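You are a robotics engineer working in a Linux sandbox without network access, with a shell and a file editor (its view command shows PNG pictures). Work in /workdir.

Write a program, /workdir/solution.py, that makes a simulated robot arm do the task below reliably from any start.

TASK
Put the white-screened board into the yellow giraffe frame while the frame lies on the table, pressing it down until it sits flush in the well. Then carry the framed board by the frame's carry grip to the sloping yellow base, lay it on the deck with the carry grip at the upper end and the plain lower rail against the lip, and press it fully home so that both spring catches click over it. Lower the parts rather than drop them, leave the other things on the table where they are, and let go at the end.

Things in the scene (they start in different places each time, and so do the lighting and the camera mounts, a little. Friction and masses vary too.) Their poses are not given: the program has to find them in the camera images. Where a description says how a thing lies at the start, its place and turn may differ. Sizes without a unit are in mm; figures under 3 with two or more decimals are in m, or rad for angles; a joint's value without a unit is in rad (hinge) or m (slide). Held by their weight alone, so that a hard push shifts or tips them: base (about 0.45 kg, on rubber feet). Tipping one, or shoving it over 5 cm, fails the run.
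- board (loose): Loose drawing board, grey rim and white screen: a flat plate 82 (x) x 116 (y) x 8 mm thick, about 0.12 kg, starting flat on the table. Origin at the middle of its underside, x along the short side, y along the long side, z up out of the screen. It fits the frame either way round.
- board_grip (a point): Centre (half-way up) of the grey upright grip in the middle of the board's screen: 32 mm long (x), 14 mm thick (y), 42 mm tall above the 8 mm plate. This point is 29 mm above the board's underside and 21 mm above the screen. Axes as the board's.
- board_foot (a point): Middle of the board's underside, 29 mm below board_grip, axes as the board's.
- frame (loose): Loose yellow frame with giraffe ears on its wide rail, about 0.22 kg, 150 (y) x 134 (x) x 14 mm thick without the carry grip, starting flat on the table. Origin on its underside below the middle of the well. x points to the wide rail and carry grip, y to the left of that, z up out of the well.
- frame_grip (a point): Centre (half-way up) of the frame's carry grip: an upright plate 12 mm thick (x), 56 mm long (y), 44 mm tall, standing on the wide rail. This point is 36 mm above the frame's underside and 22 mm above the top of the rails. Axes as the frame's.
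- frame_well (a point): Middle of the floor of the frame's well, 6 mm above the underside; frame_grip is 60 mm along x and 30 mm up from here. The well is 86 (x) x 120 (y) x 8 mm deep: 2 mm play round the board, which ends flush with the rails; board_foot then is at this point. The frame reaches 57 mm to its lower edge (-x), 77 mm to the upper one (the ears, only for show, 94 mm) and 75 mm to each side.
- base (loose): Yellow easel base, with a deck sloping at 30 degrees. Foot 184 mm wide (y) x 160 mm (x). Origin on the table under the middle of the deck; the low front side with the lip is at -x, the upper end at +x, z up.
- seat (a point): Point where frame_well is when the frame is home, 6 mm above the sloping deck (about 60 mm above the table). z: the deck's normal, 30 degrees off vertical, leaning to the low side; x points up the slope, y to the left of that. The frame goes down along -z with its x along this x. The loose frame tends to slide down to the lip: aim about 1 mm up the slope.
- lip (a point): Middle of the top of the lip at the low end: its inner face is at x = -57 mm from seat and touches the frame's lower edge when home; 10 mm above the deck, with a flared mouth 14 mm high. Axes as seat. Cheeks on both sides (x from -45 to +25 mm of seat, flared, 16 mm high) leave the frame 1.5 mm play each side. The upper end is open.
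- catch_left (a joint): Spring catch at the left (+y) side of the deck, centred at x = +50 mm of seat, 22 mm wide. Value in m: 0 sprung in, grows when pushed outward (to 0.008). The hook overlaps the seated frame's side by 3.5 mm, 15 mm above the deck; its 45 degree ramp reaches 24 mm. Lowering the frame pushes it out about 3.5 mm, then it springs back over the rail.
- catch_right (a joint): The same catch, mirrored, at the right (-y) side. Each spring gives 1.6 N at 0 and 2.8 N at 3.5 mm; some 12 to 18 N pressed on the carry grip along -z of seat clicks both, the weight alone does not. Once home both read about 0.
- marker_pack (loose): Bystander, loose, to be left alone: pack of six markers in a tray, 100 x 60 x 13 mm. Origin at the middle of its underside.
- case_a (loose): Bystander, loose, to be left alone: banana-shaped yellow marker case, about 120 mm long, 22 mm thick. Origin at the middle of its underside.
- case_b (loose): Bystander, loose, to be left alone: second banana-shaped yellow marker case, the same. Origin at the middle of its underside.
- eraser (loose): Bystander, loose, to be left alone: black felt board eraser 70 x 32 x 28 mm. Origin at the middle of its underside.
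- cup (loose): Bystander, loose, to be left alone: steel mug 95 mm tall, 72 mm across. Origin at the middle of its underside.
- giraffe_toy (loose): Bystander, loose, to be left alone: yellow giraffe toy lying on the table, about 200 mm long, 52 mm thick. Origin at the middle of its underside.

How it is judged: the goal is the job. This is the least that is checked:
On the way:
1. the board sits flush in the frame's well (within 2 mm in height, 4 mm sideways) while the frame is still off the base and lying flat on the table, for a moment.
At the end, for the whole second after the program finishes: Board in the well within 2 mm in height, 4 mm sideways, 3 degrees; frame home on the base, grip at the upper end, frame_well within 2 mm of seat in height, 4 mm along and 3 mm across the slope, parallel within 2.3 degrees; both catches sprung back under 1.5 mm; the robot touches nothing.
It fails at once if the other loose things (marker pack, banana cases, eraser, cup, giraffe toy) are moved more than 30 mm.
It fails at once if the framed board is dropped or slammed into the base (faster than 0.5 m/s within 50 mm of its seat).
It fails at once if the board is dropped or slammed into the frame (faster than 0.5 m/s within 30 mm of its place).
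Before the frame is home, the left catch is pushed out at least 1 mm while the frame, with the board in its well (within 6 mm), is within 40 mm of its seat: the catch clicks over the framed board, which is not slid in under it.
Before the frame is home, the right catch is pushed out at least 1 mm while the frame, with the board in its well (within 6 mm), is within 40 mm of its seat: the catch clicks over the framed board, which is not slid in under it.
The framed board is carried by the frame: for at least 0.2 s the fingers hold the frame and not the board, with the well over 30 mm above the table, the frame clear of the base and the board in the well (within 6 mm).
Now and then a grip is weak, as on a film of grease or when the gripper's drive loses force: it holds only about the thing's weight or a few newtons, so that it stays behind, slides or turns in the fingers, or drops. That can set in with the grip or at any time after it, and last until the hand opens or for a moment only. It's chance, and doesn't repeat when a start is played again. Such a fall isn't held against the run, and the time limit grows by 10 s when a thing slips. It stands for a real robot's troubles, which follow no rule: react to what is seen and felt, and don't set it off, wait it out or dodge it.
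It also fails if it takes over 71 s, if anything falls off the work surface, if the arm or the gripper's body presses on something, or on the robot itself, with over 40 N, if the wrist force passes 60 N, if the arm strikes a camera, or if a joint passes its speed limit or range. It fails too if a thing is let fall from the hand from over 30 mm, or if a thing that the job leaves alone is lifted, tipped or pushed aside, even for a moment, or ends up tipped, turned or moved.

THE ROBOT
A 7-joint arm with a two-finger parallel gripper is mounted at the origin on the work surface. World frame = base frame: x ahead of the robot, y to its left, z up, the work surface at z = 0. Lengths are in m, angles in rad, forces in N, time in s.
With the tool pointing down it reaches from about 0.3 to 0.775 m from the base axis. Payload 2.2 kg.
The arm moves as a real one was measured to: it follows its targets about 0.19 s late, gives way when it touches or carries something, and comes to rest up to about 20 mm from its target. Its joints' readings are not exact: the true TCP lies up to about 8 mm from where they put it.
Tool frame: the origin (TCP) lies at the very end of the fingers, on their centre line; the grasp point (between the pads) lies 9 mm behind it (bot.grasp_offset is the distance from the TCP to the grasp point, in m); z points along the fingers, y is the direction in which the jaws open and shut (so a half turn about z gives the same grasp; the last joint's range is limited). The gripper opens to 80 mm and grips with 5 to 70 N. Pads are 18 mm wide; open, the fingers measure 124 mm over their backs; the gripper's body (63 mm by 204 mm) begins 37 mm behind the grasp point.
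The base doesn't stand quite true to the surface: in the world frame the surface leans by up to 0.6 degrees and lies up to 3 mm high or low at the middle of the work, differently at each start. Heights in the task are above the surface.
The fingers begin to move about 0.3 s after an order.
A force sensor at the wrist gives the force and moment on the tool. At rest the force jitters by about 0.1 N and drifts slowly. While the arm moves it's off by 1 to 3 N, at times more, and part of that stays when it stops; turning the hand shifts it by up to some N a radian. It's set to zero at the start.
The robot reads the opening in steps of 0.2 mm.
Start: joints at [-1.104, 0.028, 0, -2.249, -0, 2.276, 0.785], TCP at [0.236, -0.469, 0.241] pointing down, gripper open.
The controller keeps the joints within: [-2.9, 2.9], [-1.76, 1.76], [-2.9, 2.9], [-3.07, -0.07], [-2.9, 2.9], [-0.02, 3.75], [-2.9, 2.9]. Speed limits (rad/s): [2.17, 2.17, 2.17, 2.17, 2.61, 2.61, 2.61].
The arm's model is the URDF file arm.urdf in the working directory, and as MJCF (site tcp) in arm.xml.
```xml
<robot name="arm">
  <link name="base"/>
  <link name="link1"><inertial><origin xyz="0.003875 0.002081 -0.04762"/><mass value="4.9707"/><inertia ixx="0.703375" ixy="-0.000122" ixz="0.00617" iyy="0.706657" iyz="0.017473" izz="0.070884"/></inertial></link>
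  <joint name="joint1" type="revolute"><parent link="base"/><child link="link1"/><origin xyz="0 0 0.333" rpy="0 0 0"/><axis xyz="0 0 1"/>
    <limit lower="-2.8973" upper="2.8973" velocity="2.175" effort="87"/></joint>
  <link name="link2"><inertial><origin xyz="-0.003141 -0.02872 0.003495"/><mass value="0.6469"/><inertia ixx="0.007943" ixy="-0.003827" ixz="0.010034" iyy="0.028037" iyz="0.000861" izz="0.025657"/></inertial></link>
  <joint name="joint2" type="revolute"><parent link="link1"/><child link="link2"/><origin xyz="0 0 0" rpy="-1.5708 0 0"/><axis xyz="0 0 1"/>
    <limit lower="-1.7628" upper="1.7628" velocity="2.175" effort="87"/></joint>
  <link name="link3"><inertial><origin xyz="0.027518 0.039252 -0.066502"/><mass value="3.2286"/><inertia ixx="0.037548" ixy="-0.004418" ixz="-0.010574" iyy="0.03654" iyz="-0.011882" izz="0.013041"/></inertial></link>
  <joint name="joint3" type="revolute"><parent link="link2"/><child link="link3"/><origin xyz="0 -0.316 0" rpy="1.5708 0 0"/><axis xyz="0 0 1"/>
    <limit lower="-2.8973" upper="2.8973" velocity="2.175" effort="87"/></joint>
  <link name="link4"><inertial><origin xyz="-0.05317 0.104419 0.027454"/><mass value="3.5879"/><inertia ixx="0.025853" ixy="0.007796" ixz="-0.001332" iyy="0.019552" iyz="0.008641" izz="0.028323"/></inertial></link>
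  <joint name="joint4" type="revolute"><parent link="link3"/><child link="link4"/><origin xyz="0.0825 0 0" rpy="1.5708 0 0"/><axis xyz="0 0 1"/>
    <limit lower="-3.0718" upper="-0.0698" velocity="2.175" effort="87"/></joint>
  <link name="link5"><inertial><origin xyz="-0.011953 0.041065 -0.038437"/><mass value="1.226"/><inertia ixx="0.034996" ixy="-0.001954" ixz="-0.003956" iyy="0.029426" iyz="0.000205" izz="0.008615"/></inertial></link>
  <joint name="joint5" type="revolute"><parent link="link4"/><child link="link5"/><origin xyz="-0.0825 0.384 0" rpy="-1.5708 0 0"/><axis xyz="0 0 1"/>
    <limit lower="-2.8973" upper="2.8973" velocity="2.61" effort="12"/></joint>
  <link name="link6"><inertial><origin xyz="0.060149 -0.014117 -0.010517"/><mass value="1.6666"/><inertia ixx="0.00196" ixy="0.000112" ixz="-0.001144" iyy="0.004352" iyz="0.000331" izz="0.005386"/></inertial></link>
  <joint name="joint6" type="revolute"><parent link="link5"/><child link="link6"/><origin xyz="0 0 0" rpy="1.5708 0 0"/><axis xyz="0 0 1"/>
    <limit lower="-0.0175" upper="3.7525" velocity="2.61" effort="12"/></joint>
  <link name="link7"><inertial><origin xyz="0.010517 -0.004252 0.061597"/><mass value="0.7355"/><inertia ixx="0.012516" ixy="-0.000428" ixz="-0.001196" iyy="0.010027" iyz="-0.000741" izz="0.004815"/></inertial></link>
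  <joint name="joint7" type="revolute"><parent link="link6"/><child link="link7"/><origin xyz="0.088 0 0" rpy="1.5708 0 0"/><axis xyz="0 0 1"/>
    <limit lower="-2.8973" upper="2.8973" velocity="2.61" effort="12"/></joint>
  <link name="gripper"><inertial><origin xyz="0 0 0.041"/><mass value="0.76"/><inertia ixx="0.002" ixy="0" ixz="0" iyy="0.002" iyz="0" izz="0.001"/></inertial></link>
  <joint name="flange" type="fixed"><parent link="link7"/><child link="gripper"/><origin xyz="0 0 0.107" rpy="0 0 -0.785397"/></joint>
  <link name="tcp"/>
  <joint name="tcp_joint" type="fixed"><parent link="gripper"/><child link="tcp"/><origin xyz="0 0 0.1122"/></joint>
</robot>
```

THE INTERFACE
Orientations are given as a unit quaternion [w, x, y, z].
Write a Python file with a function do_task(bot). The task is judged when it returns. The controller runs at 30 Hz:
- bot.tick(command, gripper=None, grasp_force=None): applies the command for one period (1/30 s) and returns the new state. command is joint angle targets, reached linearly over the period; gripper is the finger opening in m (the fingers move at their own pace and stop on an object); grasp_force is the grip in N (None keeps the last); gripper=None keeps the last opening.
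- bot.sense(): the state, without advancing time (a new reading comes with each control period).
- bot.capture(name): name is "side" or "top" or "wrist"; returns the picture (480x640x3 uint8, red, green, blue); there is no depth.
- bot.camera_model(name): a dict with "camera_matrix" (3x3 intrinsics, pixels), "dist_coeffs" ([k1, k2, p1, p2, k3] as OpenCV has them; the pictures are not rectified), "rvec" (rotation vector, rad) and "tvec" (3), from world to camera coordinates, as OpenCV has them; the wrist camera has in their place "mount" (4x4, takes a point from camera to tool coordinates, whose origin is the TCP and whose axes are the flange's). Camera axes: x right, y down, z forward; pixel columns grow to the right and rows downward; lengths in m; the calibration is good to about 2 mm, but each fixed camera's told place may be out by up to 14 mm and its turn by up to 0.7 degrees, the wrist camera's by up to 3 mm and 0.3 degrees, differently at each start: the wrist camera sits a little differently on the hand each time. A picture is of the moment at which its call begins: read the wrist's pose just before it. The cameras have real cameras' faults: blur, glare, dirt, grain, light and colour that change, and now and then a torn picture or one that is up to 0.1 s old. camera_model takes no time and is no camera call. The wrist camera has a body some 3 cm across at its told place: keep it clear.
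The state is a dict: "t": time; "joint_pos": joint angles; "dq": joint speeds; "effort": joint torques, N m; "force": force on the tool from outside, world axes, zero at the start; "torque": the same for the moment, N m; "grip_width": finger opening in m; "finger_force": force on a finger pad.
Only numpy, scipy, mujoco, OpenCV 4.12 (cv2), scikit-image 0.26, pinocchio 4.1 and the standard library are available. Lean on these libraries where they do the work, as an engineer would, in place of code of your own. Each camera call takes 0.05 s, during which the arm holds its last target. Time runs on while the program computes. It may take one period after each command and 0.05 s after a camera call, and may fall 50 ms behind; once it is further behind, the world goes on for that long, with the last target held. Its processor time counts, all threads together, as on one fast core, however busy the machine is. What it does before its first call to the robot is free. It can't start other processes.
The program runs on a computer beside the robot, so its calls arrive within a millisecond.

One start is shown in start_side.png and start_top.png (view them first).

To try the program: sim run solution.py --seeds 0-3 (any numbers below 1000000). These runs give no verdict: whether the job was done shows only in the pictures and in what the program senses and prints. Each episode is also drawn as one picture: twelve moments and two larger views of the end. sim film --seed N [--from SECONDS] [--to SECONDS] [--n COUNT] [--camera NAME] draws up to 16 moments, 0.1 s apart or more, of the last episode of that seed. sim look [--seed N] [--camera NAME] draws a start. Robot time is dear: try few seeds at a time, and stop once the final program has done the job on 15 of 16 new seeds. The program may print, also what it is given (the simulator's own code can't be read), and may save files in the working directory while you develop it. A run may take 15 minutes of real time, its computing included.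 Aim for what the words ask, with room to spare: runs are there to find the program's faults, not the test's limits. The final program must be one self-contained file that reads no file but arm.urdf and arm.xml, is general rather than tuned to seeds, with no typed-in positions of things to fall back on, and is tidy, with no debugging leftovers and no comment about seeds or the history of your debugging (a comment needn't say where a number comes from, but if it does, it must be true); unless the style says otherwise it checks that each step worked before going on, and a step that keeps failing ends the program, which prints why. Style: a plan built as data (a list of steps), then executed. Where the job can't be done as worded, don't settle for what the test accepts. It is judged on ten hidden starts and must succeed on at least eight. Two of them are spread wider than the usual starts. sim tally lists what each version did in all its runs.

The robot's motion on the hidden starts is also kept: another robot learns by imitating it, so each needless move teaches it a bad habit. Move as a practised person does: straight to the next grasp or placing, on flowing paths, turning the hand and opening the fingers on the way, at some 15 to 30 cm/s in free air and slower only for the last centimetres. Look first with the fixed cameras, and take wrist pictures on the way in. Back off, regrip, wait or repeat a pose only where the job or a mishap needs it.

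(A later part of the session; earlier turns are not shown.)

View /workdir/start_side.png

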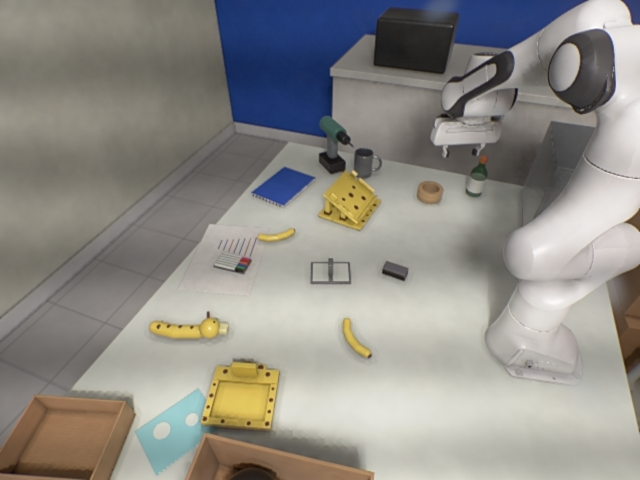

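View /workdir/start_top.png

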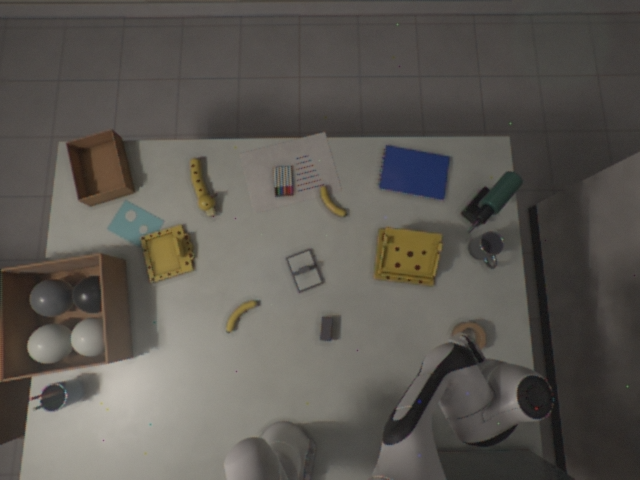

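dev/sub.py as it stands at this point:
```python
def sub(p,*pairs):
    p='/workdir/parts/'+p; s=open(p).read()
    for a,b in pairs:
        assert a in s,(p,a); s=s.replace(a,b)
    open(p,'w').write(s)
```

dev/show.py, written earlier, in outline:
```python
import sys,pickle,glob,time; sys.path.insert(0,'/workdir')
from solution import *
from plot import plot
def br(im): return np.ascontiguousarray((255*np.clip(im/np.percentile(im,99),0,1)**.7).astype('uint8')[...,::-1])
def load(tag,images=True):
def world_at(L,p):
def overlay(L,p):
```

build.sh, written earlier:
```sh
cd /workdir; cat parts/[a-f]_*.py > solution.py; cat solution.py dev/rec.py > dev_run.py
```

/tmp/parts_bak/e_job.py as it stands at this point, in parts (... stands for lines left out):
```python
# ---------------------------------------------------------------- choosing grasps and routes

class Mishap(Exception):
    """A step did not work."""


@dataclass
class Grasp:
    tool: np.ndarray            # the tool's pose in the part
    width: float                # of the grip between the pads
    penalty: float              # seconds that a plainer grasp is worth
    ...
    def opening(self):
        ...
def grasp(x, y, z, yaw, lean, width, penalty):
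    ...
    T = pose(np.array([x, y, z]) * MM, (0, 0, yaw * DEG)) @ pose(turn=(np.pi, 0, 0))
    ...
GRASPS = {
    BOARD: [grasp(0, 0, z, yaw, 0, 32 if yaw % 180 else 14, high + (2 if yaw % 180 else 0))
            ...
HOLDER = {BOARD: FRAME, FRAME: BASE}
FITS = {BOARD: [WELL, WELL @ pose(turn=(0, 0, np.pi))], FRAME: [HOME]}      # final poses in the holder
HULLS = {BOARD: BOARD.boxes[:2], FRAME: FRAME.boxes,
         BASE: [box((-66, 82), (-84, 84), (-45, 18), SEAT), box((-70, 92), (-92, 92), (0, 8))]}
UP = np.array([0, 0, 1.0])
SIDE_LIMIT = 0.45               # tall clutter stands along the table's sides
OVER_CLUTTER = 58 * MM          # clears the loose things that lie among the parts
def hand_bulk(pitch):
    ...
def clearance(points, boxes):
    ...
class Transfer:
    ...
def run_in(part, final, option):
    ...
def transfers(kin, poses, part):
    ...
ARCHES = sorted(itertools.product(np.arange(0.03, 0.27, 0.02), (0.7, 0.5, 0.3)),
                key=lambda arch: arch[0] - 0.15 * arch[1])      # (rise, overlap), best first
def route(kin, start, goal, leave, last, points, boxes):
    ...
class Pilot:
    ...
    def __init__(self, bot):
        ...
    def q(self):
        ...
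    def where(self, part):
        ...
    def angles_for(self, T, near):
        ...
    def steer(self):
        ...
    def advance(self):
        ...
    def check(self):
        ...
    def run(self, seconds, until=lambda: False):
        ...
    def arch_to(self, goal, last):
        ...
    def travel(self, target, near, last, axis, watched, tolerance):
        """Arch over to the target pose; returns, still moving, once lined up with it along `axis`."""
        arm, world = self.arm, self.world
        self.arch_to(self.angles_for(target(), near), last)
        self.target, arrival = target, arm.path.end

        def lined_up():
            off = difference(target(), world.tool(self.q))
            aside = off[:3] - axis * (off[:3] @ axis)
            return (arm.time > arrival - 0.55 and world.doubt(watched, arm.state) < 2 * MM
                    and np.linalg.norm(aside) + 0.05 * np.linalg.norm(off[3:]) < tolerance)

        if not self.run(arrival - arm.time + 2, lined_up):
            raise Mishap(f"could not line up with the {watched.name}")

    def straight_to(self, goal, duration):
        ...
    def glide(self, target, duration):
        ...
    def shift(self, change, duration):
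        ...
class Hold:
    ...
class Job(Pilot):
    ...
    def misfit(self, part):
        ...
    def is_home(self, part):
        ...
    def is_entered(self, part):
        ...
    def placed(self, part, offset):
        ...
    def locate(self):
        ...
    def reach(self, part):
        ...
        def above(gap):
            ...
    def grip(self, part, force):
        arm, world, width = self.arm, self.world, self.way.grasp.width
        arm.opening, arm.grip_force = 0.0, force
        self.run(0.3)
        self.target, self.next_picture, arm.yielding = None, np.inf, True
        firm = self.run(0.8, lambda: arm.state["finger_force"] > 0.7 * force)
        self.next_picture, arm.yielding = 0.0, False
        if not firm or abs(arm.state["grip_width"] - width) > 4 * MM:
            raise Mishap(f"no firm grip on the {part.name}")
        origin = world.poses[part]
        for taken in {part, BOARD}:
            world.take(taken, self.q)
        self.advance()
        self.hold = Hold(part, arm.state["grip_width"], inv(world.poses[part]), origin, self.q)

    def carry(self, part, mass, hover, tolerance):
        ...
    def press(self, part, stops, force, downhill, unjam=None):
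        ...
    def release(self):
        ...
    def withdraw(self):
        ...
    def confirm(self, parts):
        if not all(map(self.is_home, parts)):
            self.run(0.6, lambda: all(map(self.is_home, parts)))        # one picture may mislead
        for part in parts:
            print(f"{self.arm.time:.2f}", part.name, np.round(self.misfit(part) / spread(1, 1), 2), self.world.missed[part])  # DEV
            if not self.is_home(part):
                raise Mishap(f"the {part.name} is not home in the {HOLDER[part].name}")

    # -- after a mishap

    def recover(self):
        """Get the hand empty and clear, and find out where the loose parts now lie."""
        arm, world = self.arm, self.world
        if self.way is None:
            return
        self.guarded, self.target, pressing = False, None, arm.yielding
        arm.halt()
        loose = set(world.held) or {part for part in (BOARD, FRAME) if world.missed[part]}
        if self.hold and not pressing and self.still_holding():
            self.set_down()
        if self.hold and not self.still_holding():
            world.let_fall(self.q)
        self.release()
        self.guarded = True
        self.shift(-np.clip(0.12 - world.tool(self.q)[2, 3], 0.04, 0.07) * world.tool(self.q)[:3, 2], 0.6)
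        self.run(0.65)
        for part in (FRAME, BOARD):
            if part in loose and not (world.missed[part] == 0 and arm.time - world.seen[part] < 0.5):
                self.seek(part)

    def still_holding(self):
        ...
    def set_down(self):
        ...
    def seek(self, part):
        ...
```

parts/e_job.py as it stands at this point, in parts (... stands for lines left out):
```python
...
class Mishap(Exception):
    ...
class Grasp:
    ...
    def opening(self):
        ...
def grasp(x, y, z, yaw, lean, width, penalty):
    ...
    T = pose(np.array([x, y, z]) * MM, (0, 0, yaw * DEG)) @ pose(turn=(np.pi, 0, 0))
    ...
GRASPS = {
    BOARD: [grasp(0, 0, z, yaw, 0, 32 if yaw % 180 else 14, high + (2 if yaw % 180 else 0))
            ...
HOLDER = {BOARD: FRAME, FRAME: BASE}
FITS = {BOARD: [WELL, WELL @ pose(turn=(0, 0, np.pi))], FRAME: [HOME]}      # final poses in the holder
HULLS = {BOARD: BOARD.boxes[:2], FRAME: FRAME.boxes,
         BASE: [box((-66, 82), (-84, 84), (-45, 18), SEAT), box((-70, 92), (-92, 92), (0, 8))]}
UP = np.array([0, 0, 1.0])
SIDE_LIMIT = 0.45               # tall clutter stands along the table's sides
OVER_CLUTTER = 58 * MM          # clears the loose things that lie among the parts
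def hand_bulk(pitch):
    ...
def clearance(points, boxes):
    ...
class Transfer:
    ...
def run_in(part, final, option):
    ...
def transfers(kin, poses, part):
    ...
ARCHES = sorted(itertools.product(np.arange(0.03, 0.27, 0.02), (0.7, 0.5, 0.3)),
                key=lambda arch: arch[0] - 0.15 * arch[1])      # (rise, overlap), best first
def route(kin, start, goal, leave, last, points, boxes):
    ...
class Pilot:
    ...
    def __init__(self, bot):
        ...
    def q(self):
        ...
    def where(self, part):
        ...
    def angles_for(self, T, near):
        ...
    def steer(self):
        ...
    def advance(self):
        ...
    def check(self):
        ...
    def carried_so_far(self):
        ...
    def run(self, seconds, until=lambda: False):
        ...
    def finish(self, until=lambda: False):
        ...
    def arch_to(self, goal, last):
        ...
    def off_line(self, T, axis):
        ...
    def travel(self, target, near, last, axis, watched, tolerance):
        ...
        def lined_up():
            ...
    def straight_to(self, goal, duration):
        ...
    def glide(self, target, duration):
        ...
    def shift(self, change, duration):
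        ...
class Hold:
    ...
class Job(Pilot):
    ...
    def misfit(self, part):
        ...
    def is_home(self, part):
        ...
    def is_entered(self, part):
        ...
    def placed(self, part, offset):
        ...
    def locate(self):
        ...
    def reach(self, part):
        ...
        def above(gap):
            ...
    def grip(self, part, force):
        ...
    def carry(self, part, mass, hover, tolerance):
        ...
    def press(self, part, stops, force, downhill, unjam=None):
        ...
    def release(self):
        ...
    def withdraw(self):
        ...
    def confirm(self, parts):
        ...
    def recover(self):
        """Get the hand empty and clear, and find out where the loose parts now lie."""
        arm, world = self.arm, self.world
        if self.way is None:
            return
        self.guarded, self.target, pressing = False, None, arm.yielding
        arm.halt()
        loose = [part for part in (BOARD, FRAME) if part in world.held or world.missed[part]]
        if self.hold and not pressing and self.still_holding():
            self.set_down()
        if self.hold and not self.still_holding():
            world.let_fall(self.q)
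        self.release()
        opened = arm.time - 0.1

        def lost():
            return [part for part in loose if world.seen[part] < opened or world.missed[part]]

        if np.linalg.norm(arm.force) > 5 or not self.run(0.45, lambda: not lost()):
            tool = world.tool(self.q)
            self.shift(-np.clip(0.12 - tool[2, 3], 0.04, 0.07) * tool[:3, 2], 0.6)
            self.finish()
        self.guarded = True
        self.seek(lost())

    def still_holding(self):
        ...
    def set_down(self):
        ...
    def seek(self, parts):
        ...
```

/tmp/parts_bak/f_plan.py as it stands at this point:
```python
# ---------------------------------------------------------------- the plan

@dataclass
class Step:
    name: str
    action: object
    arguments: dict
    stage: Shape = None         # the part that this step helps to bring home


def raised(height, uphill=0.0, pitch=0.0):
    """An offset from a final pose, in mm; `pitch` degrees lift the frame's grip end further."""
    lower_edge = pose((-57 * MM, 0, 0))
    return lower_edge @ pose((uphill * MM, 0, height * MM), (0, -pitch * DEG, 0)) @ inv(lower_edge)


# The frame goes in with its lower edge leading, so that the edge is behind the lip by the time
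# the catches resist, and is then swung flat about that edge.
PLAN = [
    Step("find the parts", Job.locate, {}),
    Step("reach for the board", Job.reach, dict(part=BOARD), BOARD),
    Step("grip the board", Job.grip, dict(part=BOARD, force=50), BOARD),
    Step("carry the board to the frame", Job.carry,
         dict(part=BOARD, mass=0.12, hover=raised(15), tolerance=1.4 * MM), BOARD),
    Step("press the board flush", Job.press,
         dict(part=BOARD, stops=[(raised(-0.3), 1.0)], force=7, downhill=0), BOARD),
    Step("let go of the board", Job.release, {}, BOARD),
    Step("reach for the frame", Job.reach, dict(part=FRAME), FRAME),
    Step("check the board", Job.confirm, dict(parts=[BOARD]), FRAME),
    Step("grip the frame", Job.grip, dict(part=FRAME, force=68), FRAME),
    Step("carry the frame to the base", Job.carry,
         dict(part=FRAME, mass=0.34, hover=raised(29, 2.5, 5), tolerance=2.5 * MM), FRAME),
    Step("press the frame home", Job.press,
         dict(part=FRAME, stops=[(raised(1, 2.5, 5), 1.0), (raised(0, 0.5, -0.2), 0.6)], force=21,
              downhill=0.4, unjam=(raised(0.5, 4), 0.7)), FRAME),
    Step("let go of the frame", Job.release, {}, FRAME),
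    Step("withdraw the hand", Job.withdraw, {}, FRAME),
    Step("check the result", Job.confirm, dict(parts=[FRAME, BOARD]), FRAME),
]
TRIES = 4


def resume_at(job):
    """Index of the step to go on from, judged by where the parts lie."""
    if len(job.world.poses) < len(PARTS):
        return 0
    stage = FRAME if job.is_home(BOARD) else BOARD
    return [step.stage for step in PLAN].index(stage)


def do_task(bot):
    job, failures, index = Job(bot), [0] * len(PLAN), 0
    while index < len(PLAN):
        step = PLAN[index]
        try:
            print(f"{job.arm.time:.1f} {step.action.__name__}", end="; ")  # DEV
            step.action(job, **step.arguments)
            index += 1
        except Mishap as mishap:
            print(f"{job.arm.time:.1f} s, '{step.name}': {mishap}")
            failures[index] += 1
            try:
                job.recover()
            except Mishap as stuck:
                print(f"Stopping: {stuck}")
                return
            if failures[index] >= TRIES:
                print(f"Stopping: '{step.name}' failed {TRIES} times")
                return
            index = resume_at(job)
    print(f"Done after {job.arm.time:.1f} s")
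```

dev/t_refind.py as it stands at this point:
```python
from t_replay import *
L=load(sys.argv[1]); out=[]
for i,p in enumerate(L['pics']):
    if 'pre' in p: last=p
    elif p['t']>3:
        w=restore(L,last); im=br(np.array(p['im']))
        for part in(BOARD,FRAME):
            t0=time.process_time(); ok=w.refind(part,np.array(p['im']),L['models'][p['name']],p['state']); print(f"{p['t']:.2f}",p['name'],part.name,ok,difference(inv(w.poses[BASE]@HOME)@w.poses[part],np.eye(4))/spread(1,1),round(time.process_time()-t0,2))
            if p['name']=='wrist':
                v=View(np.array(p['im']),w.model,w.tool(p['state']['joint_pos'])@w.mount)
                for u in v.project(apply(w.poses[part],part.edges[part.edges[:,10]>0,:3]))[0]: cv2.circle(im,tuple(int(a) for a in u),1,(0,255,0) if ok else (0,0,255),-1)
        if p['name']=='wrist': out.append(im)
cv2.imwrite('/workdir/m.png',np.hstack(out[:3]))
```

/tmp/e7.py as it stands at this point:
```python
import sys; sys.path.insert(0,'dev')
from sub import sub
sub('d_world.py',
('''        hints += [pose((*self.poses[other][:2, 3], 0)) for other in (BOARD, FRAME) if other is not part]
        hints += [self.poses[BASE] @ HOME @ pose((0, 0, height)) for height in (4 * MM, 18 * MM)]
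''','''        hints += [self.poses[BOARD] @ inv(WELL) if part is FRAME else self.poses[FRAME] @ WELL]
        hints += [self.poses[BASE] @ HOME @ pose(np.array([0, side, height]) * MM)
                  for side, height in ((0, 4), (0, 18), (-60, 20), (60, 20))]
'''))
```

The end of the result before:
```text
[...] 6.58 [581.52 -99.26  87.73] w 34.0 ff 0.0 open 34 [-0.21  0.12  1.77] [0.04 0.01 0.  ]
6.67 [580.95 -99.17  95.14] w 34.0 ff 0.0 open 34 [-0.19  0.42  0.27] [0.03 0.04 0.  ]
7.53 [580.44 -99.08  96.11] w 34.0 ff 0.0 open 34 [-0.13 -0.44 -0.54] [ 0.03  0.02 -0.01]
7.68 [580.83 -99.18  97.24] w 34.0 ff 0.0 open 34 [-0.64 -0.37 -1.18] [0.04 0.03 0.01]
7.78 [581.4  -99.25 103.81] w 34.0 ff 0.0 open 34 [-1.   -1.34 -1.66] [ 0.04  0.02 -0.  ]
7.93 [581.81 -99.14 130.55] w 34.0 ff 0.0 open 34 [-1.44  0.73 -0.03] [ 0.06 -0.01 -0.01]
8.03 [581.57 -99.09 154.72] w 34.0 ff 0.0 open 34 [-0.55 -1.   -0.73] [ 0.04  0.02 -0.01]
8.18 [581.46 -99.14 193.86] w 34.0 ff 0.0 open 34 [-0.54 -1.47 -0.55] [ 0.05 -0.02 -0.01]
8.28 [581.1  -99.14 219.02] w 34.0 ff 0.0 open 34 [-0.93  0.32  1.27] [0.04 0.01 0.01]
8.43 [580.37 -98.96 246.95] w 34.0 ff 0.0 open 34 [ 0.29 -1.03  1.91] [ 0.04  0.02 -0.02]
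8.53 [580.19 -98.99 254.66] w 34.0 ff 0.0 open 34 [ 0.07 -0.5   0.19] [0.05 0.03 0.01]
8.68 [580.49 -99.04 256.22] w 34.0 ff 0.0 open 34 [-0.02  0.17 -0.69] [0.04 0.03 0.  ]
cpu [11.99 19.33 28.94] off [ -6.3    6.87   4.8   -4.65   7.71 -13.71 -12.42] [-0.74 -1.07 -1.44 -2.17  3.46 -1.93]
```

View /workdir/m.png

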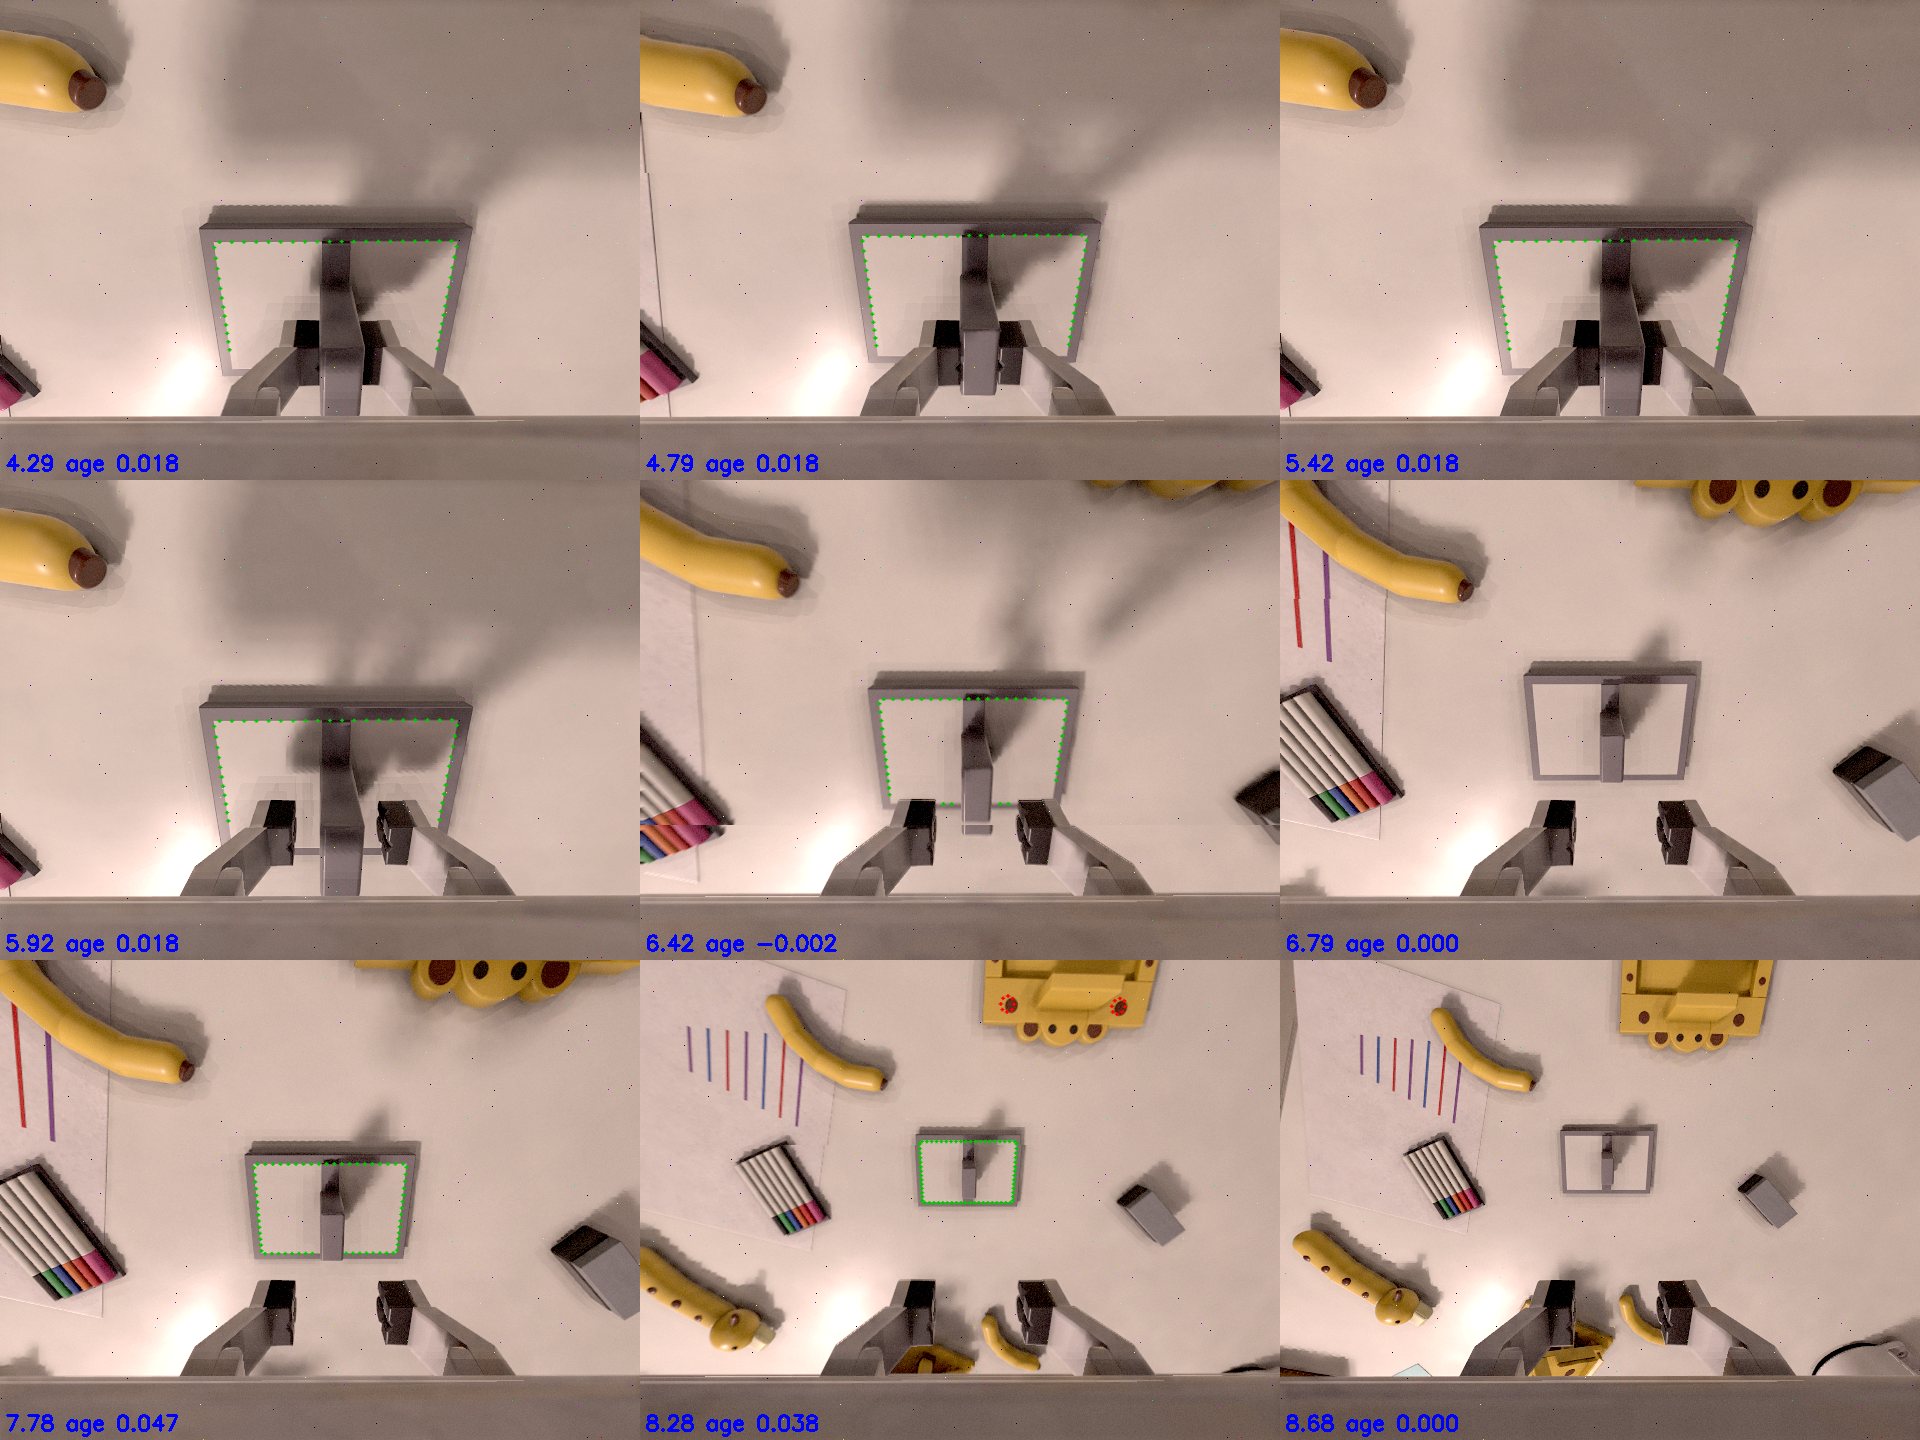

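```bash
cd /workdir && rm FAULT && cat > /tmp/e9.py <<'E'
import sys; sys.path.insert(0,'dev')
from sub import sub
sub('e_job.py',
('''    """A step did not work."""
''','''    """A step did not work; `part` is one whose whereabouts are now in doubt."""

    def __init__(self, text, part=None):
        super().__init__(text)
        self.part = part
'''),
('''raise Mishap(f"could not line up with the {watched.name}")''','''raise Mishap(f"could not line up with the {watched.name}", watched)'''),
('''raise Mishap(f"no firm grip on the {part.name}")''','''raise Mishap(f"no firm grip on the {part.name}", part)'''),
('''is not home in the {HOLDER[part].name}")''','''is not home in the {HOLDER[part].name}", part)'''),
('def recover(self):','def recover(self, mishap):'),
('loose = [part for part in (BOARD, FRAME) if part in world.held or world.missed[part]]','loose = [part for part in PARTS if part in world.held or part is mishap.part]'),
('''            print(f"{self.arm.time:.2f}", part.name, np.round(self.misfit(part) / spread(1, 1), 2), self.world.missed[part])  # DEV
''',''),
)
sub('f_plan.py',('job.recover()','job.recover(mishap)'),
('''            print(f"{job.arm.time:.1f} {step.action.__name__}", end="; ")  # DEV
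''',''),
('''    print(f"Done after {job.arm.time:.1f} s")''','''    print(f"Done after {job.arm.time:.1f} s")
    for part in (BOARD, FRAME):
        off = job.misfit(part)
        print(f"The {part.name} is seen {np.round(off[:3] / MM, 1)} mm and "
              f"{np.linalg.norm(off[3:]) / DEG:.1f} degrees from its place")'''))
E
python /tmp/e9.py; sh dev/build.sh
cat > dev/t_catch.py <<'E'
from show import *
rows=[]
for tag in sys.argv[1:]:
    L=load(tag); p=[p for p in L['pics'] if 'poses' in p][-1]; w=world_at(L,p); tool,cam,T,H=w._predict(BASE,p['state']); v=View(np.array(p['im']),w.model,cam); im=br(np.array(p['im'])); r=[]
    for s in(1,-1):
        c=v.project(apply(T@SEAT,np.array([[50,s*75,12]])*MM))[0][0]; k=6; o=np.round(c)-(40,30)
        crop=cv2.warpAffine(im,np.array([[k,0,-o[0]*k],[0,k,-o[1]*k]]),(480,360),flags=cv2.INTER_CUBIC)
        for y,col in((71.5,(0,255,0)),(75,(0,0,255))):
            u=(v.project(apply(T@SEAT,np.array([[39,s*y,9.5],[61,s*y,9.5]])*MM))[0]-o)*k
            for a in u: cv2.circle(crop,tuple(int(b) for b in a),3,col,-1)
        r.append(crop)
    rows.append(np.vstack(r))
cv2.imwrite('/workdir/m.png',np.hstack(rows))
E
cd dev; python t_catch.py 0637d 5defc afcb0 62705
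```

View /workdir/m.png

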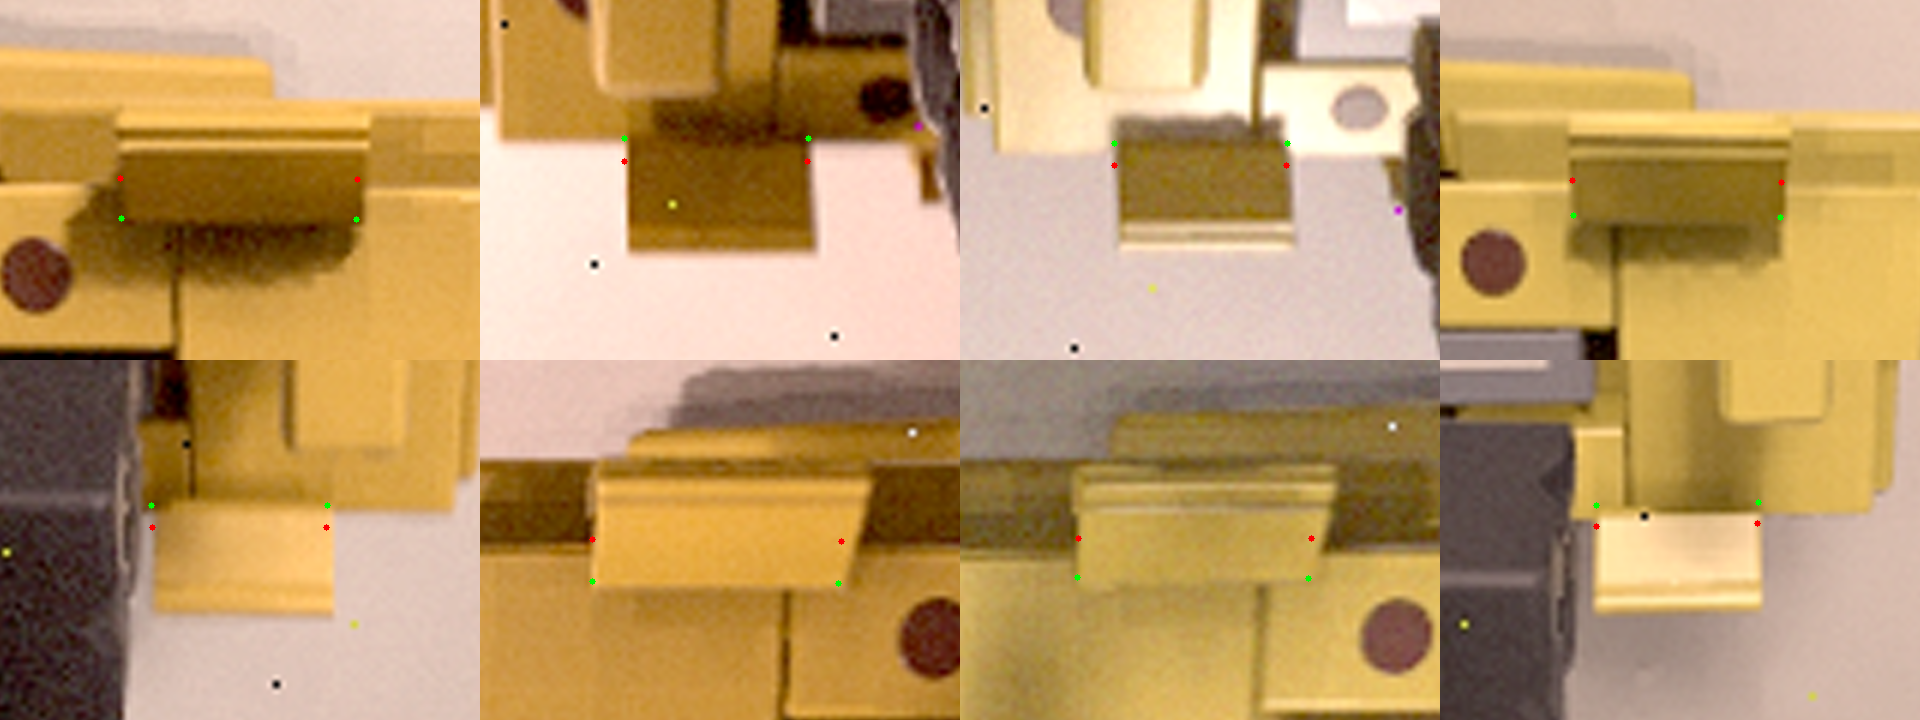

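```bash
cd /workdir && python - <<'E'
import re,ast,collections
s=open('solution.py').read()
names=collections.Counter(re.findall(r'[A-Za-z_]\w*',s))
t=ast.parse(s)
for n in ast.walk(t):
    nm=None
    if isinstance(n,(ast.FunctionDef,ast.ClassDef)): nm=n.name
    elif isinstance(n,ast.Name) and isinstance(n.ctx,ast.Store): nm=n.id
    elif isinstance(n,ast.Attribute) and isinstance(n.ctx,ast.Store): nm=n.attr
    elif isinstance(n,ast.arg): nm=n.arg
    if nm and names[nm]<2: print('unused',nm)
for i,l in enumerate(s.split('\n'),1):
    if len(l)>110: print(i,len(l),l)
print(len(s.split('\n')))
E
grep -n -i "seed\|DEV\b\|debug" solution.py; sed -n '/^class Pilot/,/^def raised/p' solution.py
```

```text
unused do_task
721 114         if distance > 0.6 or view.visible_edges(part, T, obstacles)[0][:, 10].sum() < (6 if part is BASE else 22):
1266 111         for angles, cameras in ((None, ["wrist"]), (higher, ["wrist", "top"]), (self.parked, ["top", "side"])):
1356
class Pilot:
    """Runs the arm and the wrist camera together, and raises a Mishap when something goes wrong."""

    def __init__(self, bot):
        self.bot, self.kin = bot, Kinematics()
        self.arm = Arm(bot, self.kin)
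        self.world = World(self.kin, bot.camera_model("wrist"))
        self.parked = self.arm.path.goal
        self.way = None             # the Transfer under way
        self.target = None          # function giving the wanted tool pose, followed while set
        self.hold = None
        self.guarded = True
        self.next_picture = 0.0

    @property
    def q(self):
        return self.arm.state["joint_pos"]

    def where(self, part):
        return self.world.where(part, self.q)

    def angles_for(self, T, near):
        """The joint readings at which the true tool is at T."""
        return self.kin.inverse(T, near + self.world.offsets) - self.world.offsets

    def steer(self):
        """Bend the path onto the latest estimate of the target."""
        path = self.arm.path
        change = self.angles_for(self.target(), path.goal) - path.goal
        path.add(change, self.arm.time + 0.1, 0.35 + np.abs(change).max() / 0.2)

    def advance(self):
        """One control period, with a wrist picture when one is due."""
        due = self.arm.time >= self.next_picture
        self.arm.tick(lead=0.025 if due else 0.0)
        if due:
            state = self.arm.sense()
            self.world.observe(self.bot.capture("wrist"), state)
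            self.next_picture = state["t"] + 0.19
        if self.guarded:
            self.check()
        if due and self.target:
            self.steer()

    def check(self):
        arm, hold = self.arm, self.hold
        if np.linalg.norm(arm.force) > (36 if arm.yielding else 14):
            raise Mishap("the hand ran into something")
        if hold is None:
            return
        if arm.state["grip_width"] < hold.width - 4 * MM:
            raise Mishap(f"the {hold.part.name} came out of the fingers")
        # High in the air, a weak grip that still holds is best carried on with.
        low = arm.yielding or np.linalg.norm(self.carried_so_far()) < 35 * MM
        if low and arm.state["finger_force"] < 0.7 * arm.grip_force:
            raise Mishap(f"the grip on the {hold.part.name} went weak")
        slip = difference(hold.tool, inv(self.world.poses[hold.part]))
        moved = np.linalg.norm(slip[:3]) > 9 * MM or np.linalg.norm(slip[3:]) > 8 * DEG
        wedged = arm.state["grip_width"] > hold.width + 3 * MM
        unseen = min(self.world.missed[part] for part in self.world.held) >= 3
        if not arm.yielding and (moved or wedged or unseen):
            raise Mishap(f"the {hold.part.name} slipped in the fingers")

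    def carried_so_far(self):
        """The shift of the hand since it gripped."""
        return (self.world.tool(self.q) - self.world.tool(self.hold.angles))[:3, 3]

    def run(self, seconds, until=lambda: False):
        """Carry on for so long, or until the condition holds; says whether it did."""
        deadline = self.arm.time + seconds
        while self.arm.time < deadline:
            self.advance()
            if until():
                return True
        return False

    def finish(self, until=lambda: False):
        """Carry on to the end of the path, or until the condition holds; says whether it did."""
        return self.run(self.arm.path.end - self.arm.time, until)

    def arch_to(self, goal, last):
        """Set off for the joint angles `goal`, over whatever is in the way."""
        arm, world = self.arm, self.world
        start = arm.path.goal
        points = [hand_bulk(24 * MM)] + [b.lattice(0.1) for b in hand_boxes(self.way.grasp.opening)[1:]]
        if self.hold:
            part = self.hold.part
            points.append(apply(world.poses[part], part.boxes[0].lattice(30 * MM)))
        boxes = [b.moved(T) for part, T in world.poses.items() if part not in world.held
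                 for b in HULLS[part]]
        leave = -world.tool(start)[:3, 2]
        if self.hold:
            leave = self.hold.origin[:3, 2]
        strokes = route(self.kin, start + world.offsets, goal + world.offsets, leave, last,
                        np.vstack(points), boxes)
        now = arm.sense()["t"] + 0.05
        arm.path.strokes += [s._replace(start=now + s.start) for s in strokes]

    def off_line(self, T, axis):
        """How far the hand is from the line along `axis` that leads to the pose T."""
        off = difference(T, self.world.tool(self.q))
        return np.linalg.norm(off[:3] - axis * (off[:3] @ axis)) + 0.05 * np.linalg.norm(off[3:])

    def travel(self, target, near, last, axis, watched, tolerance):
        """Arch over to the target pose; returns, still moving, once lined up with it along `axis`."""
        arm, world = self.arm, self.world
        self.arch_to(self.angles_for(target(), near), last)
        self.target, arrival = target, arm.path.end
        if self.hold is None:
            self.run(0.4)       # the fingers are first lifted clear of what they were around
            arm.opening = self.way.grasp.opening

        def lined_up():
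            return (arm.time > arrival - 0.55 and world.doubt(watched, arm.state) < 2 * MM
                    and self.off_line(target(), axis) < tolerance)

        if not self.run(arrival - arm.time + 2, lined_up):
            raise Mishap(f"could not line up with the {watched.name}", watched)

    def straight_to(self, goal, duration):
        """Add a straight stroke, slowed if a joint has far to go."""
        path = self.arm.path
        duration = max(duration, np.max(np.abs(goal - path.goal) / self.kin.SPEED) / 0.3)
        path.add(goal - path.goal, self.arm.sense()["t"] + 0.1, duration, self.kin.bow(path.goal, goal))

    def glide(self, target, duration):
        """Go on in a straight line to a nearby target pose."""
        self.target = target
        self.straight_to(self.angles_for(target(), self.arm.path.goal), duration)

    def shift(self, change, duration):
        self.target = None
        self.straight_to(self.kin.shifted(self.arm.path.goal, change), duration)


# ---------------------------------------------------------------- the steps

@dataclass
class Hold:
    part: Shape
    width: float
    tool: np.ndarray            # the tool's pose in the part, as first seen
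    origin: np.ndarray          # where the part lay
    angles: np.ndarray          # and the arm's joints then


class Job(Pilot):
    """The steps that a plan is made of, and the way back from a mishap."""

    def misfit(self, part):
        """How the part lies relative to its final pose in its holder, in that pose's axes."""
        T = inv(self.where(HOLDER[part])) @ self.where(part)
        return min((difference(inv(fit) @ T, np.eye(4)) for fit in FITS[part]),
                   key=lambda delta: abs(delta[5]))

    def is_home(self, part):
        off = self.misfit(part)
        off[2] = max(off[2], 0)
        # The board either drops into the well or perches on a rail, 4 mm and 4 degrees out.
        limits = spread((4, 4, 2.8), 2.8) if part is BOARD else spread((4, 3, 2), 2.3)
        return bool(np.all(np.abs(off) < limits))

    def is_entered(self, part):
        """Whether the part lies within its holder's guides, so that it only needs pressing."""
        limits = spread((2, 2, 6), (6, 6, 2)) if part is BOARD else spread((6, 4, 20), (10, 12, 3))
        return bool(np.all(np.abs(self.misfit(part)) < limits))

    def placed(self, part, offset):
        """The target that puts the held part at `offset` from its final pose."""
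        poses, inside = self.world.poses, self.way.fit @ offset
        return lambda: poses[HOLDER[part]] @ inside @ inv(poses[part])

    def locate(self):
        """Find the three parts with the fixed cameras."""
        missing = list(PARTS)
        for camera in ("top", "top", "side"):
            view = View(self.bot.capture(camera), self.bot.camera_model(camera))
            matches = [(part, *match) for part in missing for match in find(view, part)[:1]]
            self.world.put_roughly({part: T for part, score, T in matches if score > 0.5})
            missing = [part for part in missing if part not in self.world.poses]
            if not missing:
                return
        raise Mishap("could not find the " + " or ".join(part.name for part in missing))

    def reach(self, part):
        """Choose a grasp, with the rest of the job in mind, and bring the open fingers around it."""
        world, kin, here = self.world, self.kin, self.arm.path.goal
        later = transfers(kin, world.poses, FRAME) if part is BOARD else []
        self.way = way = min(transfers(kin, world.poses, part), key=lambda w: (
            kin.move_time(here, w.start) + w.cost
            + min((kin.move_time(w.end, n.start) + n.cost for n in later), default=0)))

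        def above(gap):
            return lambda: world.poses[part] @ way.grasp.tool @ pose((0, 0, -gap))

        axis = above(0)()[:3, 2]
        if self.off_line(above(0)(), axis) > 4 * MM or self.arm.opening != way.grasp.opening:
            self.travel(above(38 * MM), way.start, axis * 20 * MM, axis, part, 4 * MM)
        gap = np.linalg.norm(difference(above(0)(), world.tool(self.arm.path.goal))[:3])
        self.glide(above(0), 0.35 + gap / 0.085)
        self.run(self.arm.path.end - self.arm.time - 0.4)

    def grip(self, part, force):
        arm, world, width = self.arm, self.world, self.way.grasp.width
        arm.opening, arm.grip_force = 0.0, force
        self.run(0.3)
        self.target, self.next_picture, arm.yielding = None, np.inf, True
        firm = self.run(0.8, lambda: arm.state["finger_force"] > 0.7 * force)
        self.next_picture, arm.yielding = 0.0, False
        if not firm or abs(arm.state["grip_width"] - width) > 4 * MM:
            raise Mishap(f"no firm grip on the {part.name}", part)
        origin = world.poses[part]
        for taken in {part, BOARD}:
            world.take(taken, self.q)
        self.advance()
        self.hold = Hold(part, arm.state["grip_width"], inv(world.poses[part]), origin, self.q)

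    def carry(self, part, mass, hover, tolerance):
        """Bring the part to `hover`, just above its place."""
        if self.is_entered(part):
            return
        self.arm.push = 9.8 * mass * UP
        final = self.world.poses[HOLDER[part]] @ self.way.fit
        close = np.linalg.norm(self.misfit(part)[:2]) < 100 * MM
        last = -10 * MM * final[:3, 2] if close else run_in(part, final, self.way.grasp)
        self.travel(self.placed(part, hover), self.way.end, last, final[:3, 2], HOLDER[part], tolerance)

    def press(self, part, stops, force, downhill, unjam=None):
        """Lower the part through `stops` (offset, seconds) and lean on it until it is home.

        A share `downhill` of the force is added down the slope, into the lip, so that the base
        is pressed onto the table rather than along it.  A part that already lies deep in its
        holder goes to `unjam` instead of the first stops.
        """
        arm, world = self.arm, self.world
        slope, _, normal = (world.poses[HOLDER[part]] @ self.way.fit)[:3, :3].T
        weight, free = arm.push, arm.force.copy()
        stops = [unjam, stops[-1]] if unjam and self.misfit(part)[2] < 7 * MM else list(stops)
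        lean = lag = pressed = 0.0
        due, deadline = arm.time, arm.time + sum(seconds for _, seconds in stops) + 2.5
        while pressed < 0.2:
            if stops and arm.time >= due and lag < 4 * MM:
                offset, seconds = stops.pop(0)
                self.glide(self.placed(part, offset), seconds)
                due = arm.time + seconds - (0.35 if stops else 0.15)
            before, last = arm.time, not stops and arm.time > due
            if before > deadline:
                raise Mishap(f"the {part.name} did not go home")
            if arm.yielding:
                self.target = None
            self.advance()
            dt, felt, lag = arm.time - before, (arm.force - free) @ normal, -arm.error[:3] @ normal
            off = self.misfit(part)
            if felt > 3 or last:
                arm.yielding, world.touched = True, HOLDER[part]
            if arm.yielding:
                wanted = force * (1.05 if last else 1.2 if lag > 2 * MM else 0.3)
                lean = np.clip(lean + dt * np.clip(5 * (wanted - felt), -60, 35), 0, force + 8)
            sunk = (world.tool(arm.path.goal) - world.tool(self.q))[:3, 3] @ normal
            if last and sunk > 0.3 * MM:    # deeper than expected: the servo must not hold it back
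                arm.path.add(self.kin.shifted(arm.path.goal, -sunk * normal) - arm.path.goal, arm.time, 0.2)
            along = downhill * np.clip(felt, 0, force) if arm.yielding and off[4] < 2 * DEG else 0.0
            arm.push = weight - lean * normal - along * slope
            pressed = pressed + dt if last and felt > 0.85 * force and off[2] < 4 * MM else 0.0

    def release(self):
        """Ease off and open the fingers."""
        arm = self.arm
        self.hold, self.target, arm.opening = None, None, self.way.grasp.opening
        push = arm.push
        if arm.yielding:
            arm.path.add(self.q - arm.path.goal, arm.time, 0.35)
        for share in np.linspace(0.85, 0, 8):
            arm.push = share * push
            arm.tick()
        self.world.drop(self.q, spread(1.5, 0.7))
        if not self.run(1.0, lambda: arm.state["grip_width"] > self.way.grasp.width + 6 * MM):
            raise Mishap("the fingers did not open")
        arm.yielding, self.world.touched = False, None

    def withdraw(self):
        self.shift(-65 * MM * self.world.tool(self.q)[:3, 2], 0.7)
        self.finish()

    def confirm(self, parts):
        if not all(map(self.is_home, parts)):
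            self.run(0.6, lambda: all(map(self.is_home, parts)))        # one picture may mislead
        for part in parts:
            if not self.is_home(part):
                raise Mishap(f"the {part.name} is not home in the {HOLDER[part].name}", part)

    # -- after a mishap

    def recover(self, mishap):
        """Get the hand empty and clear, and find out where the loose parts now lie."""
        arm, world = self.arm, self.world
        if self.way is None:
            return
        self.guarded, self.target, pressing = False, None, arm.yielding
        arm.halt()
        loose = [part for part in PARTS if part in world.held or part is mishap.part]
        if self.hold and not pressing and self.still_holding():
            self.set_down()
        if self.hold and not self.still_holding():
            world.let_fall(self.q)
        self.release()
        opened = arm.time - 0.1

        def lost():
            return [part for part in loose if world.seen[part] < opened or world.missed[part]]

        if np.linalg.norm(arm.force) > 5 or not self.run(0.45, lambda: not lost()):
            tool = world.tool(self.q)
            self.shift(-np.clip(0.12 - tool[2, 3], 0.04, 0.07) * tool[:3, 2], 0.6)
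            self.finish()
        self.guarded = True
        self.seek(lost())

    def still_holding(self):
        return self.arm.state["grip_width"] > self.hold.width - 4 * MM

    def set_down(self):
        """Lower a part that is slipping: where it was taken from, which is known to be free."""
        arm, hold, world = self.arm, self.hold, self.world
        if np.linalg.norm(self.carried_so_far()[:2]) > 25 * MM:
            self.arch_to(self.kin.shifted(hold.angles, 35 * MM * UP), -10 * MM * UP)
            if self.run(arm.path.end - arm.time - 0.3, lambda: not self.still_holding()):
                arm.halt()
                return
        drop = (world.tool(arm.path.goal) - world.tool(hold.angles))[2, 3]
        self.straight_to(hold.angles, 0.35 + max(drop, 0) / 0.07)
        if self.finish(lambda: arm.force[2] > 5 or not self.still_holding()):
            arm.halt()
        arm.yielding = True

    def seek(self, parts):
        """Find parts that have fallen: from here, from higher up, or with the arm out of the way."""
        arm, world = self.arm, self.world
        higher = self.kin.shifted(arm.path.goal, max(0.25 - world.tool(self.q)[2, 3], 0) * UP)
        for angles, cameras in ((None, ["wrist"]), (higher, ["wrist", "top"]), (self.parked, ["top", "side"])):
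            if parts and angles is not None:
                self.straight_to(angles, self.kin.move_time(arm.path.goal, angles))
                self.finish()
            for camera, part in itertools.product(cameras, list(parts)):
                if part in parts:
                    arm.tick()
                    state = arm.state
                    if world.refind(part, self.bot.capture(camera), self.bot.camera_model(camera), state):
                        parts.remove(part)
        if parts:
            raise Mishap(f"the {parts[0].name} cannot be found lying upright")


# ---------------------------------------------------------------- the plan

@dataclass
class Step:
    name: str
    action: object
    arguments: dict
    stage: Shape = None         # the part that this step helps to bring home


def raised(height, uphill=0.0, pitch=0.0):
```

```bash
cd /workdir && cat > /tmp/e10.py <<'E'
import sys; sys.path.insert(0,'dev')
from sub import sub
sub('d_world.py',('''        if distance > 0.6 or view.visible_edges(part, T, obstacles)[0][:, 10].sum() < (6 if part is BASE else 22):
''','''        in_view = view.visible_edges(part, T, obstacles)[0][:, 10].sum()
        if distance > 0.6 or in_view < (6 if part is BASE else 22):
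'''))
sub('e_job.py',('''        for angles, cameras in ((None, ["wrist"]), (higher, ["wrist", "top"]), (self.parked, ["top", "side"])):
''','''        lookouts = (None, ["wrist"]), (higher, ["wrist", "top"]), (self.parked, ["top", "side"])
        for angles, cameras in lookouts:
'''),
('''                if part in parts:
                    arm.tick()
                    state = arm.state
                    if world.refind(part, self.bot.capture(camera), self.bot.camera_model(camera), state):
                        parts.remove(part)
''','''                if part in parts:
                    state = arm.sense()
                    if world.refind(part, self.bot.capture(camera), self.bot.camera_model(camera), state):
                        parts.remove(part)
'''),
('''"""Lower a part that is slipping: where it was taken from, which is known to be free."""''','''"""Lower a badly held part: where it was taken from, which is known to be free."""'''))
E
python /tmp/e10.py; sh dev/build.sh; sim run solution.py --seeds 100-103
```

```text
seed 100: ran (17.75 s, 0.62 s of it while the program computed)
  peaks (forces smoothed over 0.04 s; joint_speed as a share of its limit): {'wrist_N': 22.07, 'joint_speed': 0.74}
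  printed:
    Done after 16.4 s
    The board is seen [-2.4  0.4 -0.4] mm and 0.3 degrees from its place
    The frame is seen [-0.2  0.1 -0.8] mm and 0.5 degrees from its place
seed 101: ran (16.49 s, 0.61 s of it while the program computed)
  peaks (forces smoothed over 0.04 s; joint_speed as a share of its limit): {'wrist_N': 19.5, 'joint_speed': 0.76}
  printed:
    Done after 15.2 s
    The board is seen [-1.8  0.3  0.3] mm and 0.3 degrees from its place
    The frame is seen [-0.3 -0.4 -0.5] mm and 0.6 degrees from its place
seed 102: ran (19.36 s, 0.59 s of it while the program computed)
  peaks (forces smoothed over 0.04 s; joint_speed as a share of its limit): {'wrist_N': 23.41, 'joint_speed': 0.77}
  printed:
    Done after 18.1 s
    The board is seen [-1.9  1.9  0.1] mm and 0.2 degrees from its place
    The frame is seen [ 0.  -0.9 -0.6] mm and 0.6 degrees from its place
seed 103: ran (19.85 s, 0.62 s of it while the program computed)
  peaks (forces smoothed over 0.04 s; joint_speed as a share of its limit): {'wrist_N': 20.53, 'joint_speed': 0.79}
  printed:
    Done after 18.6 s
    The board is seen [ 1.6 -1.9  0.5] mm and 0.4 degrees from its place
    The frame is seen [-0.2  0.2 -0.7] mm and 0.5 degrees from its place
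seed 100 drawn, picture: /workdir/pics/film_45_100.png
seed 101 drawn, picture: /workdir/pics/film_45_101.png
seed 102 drawn, picture: /workdir/pics/film_45_102.png
seed 103 drawn, picture: /workdir/pics/film_45_103.png
4 run
```

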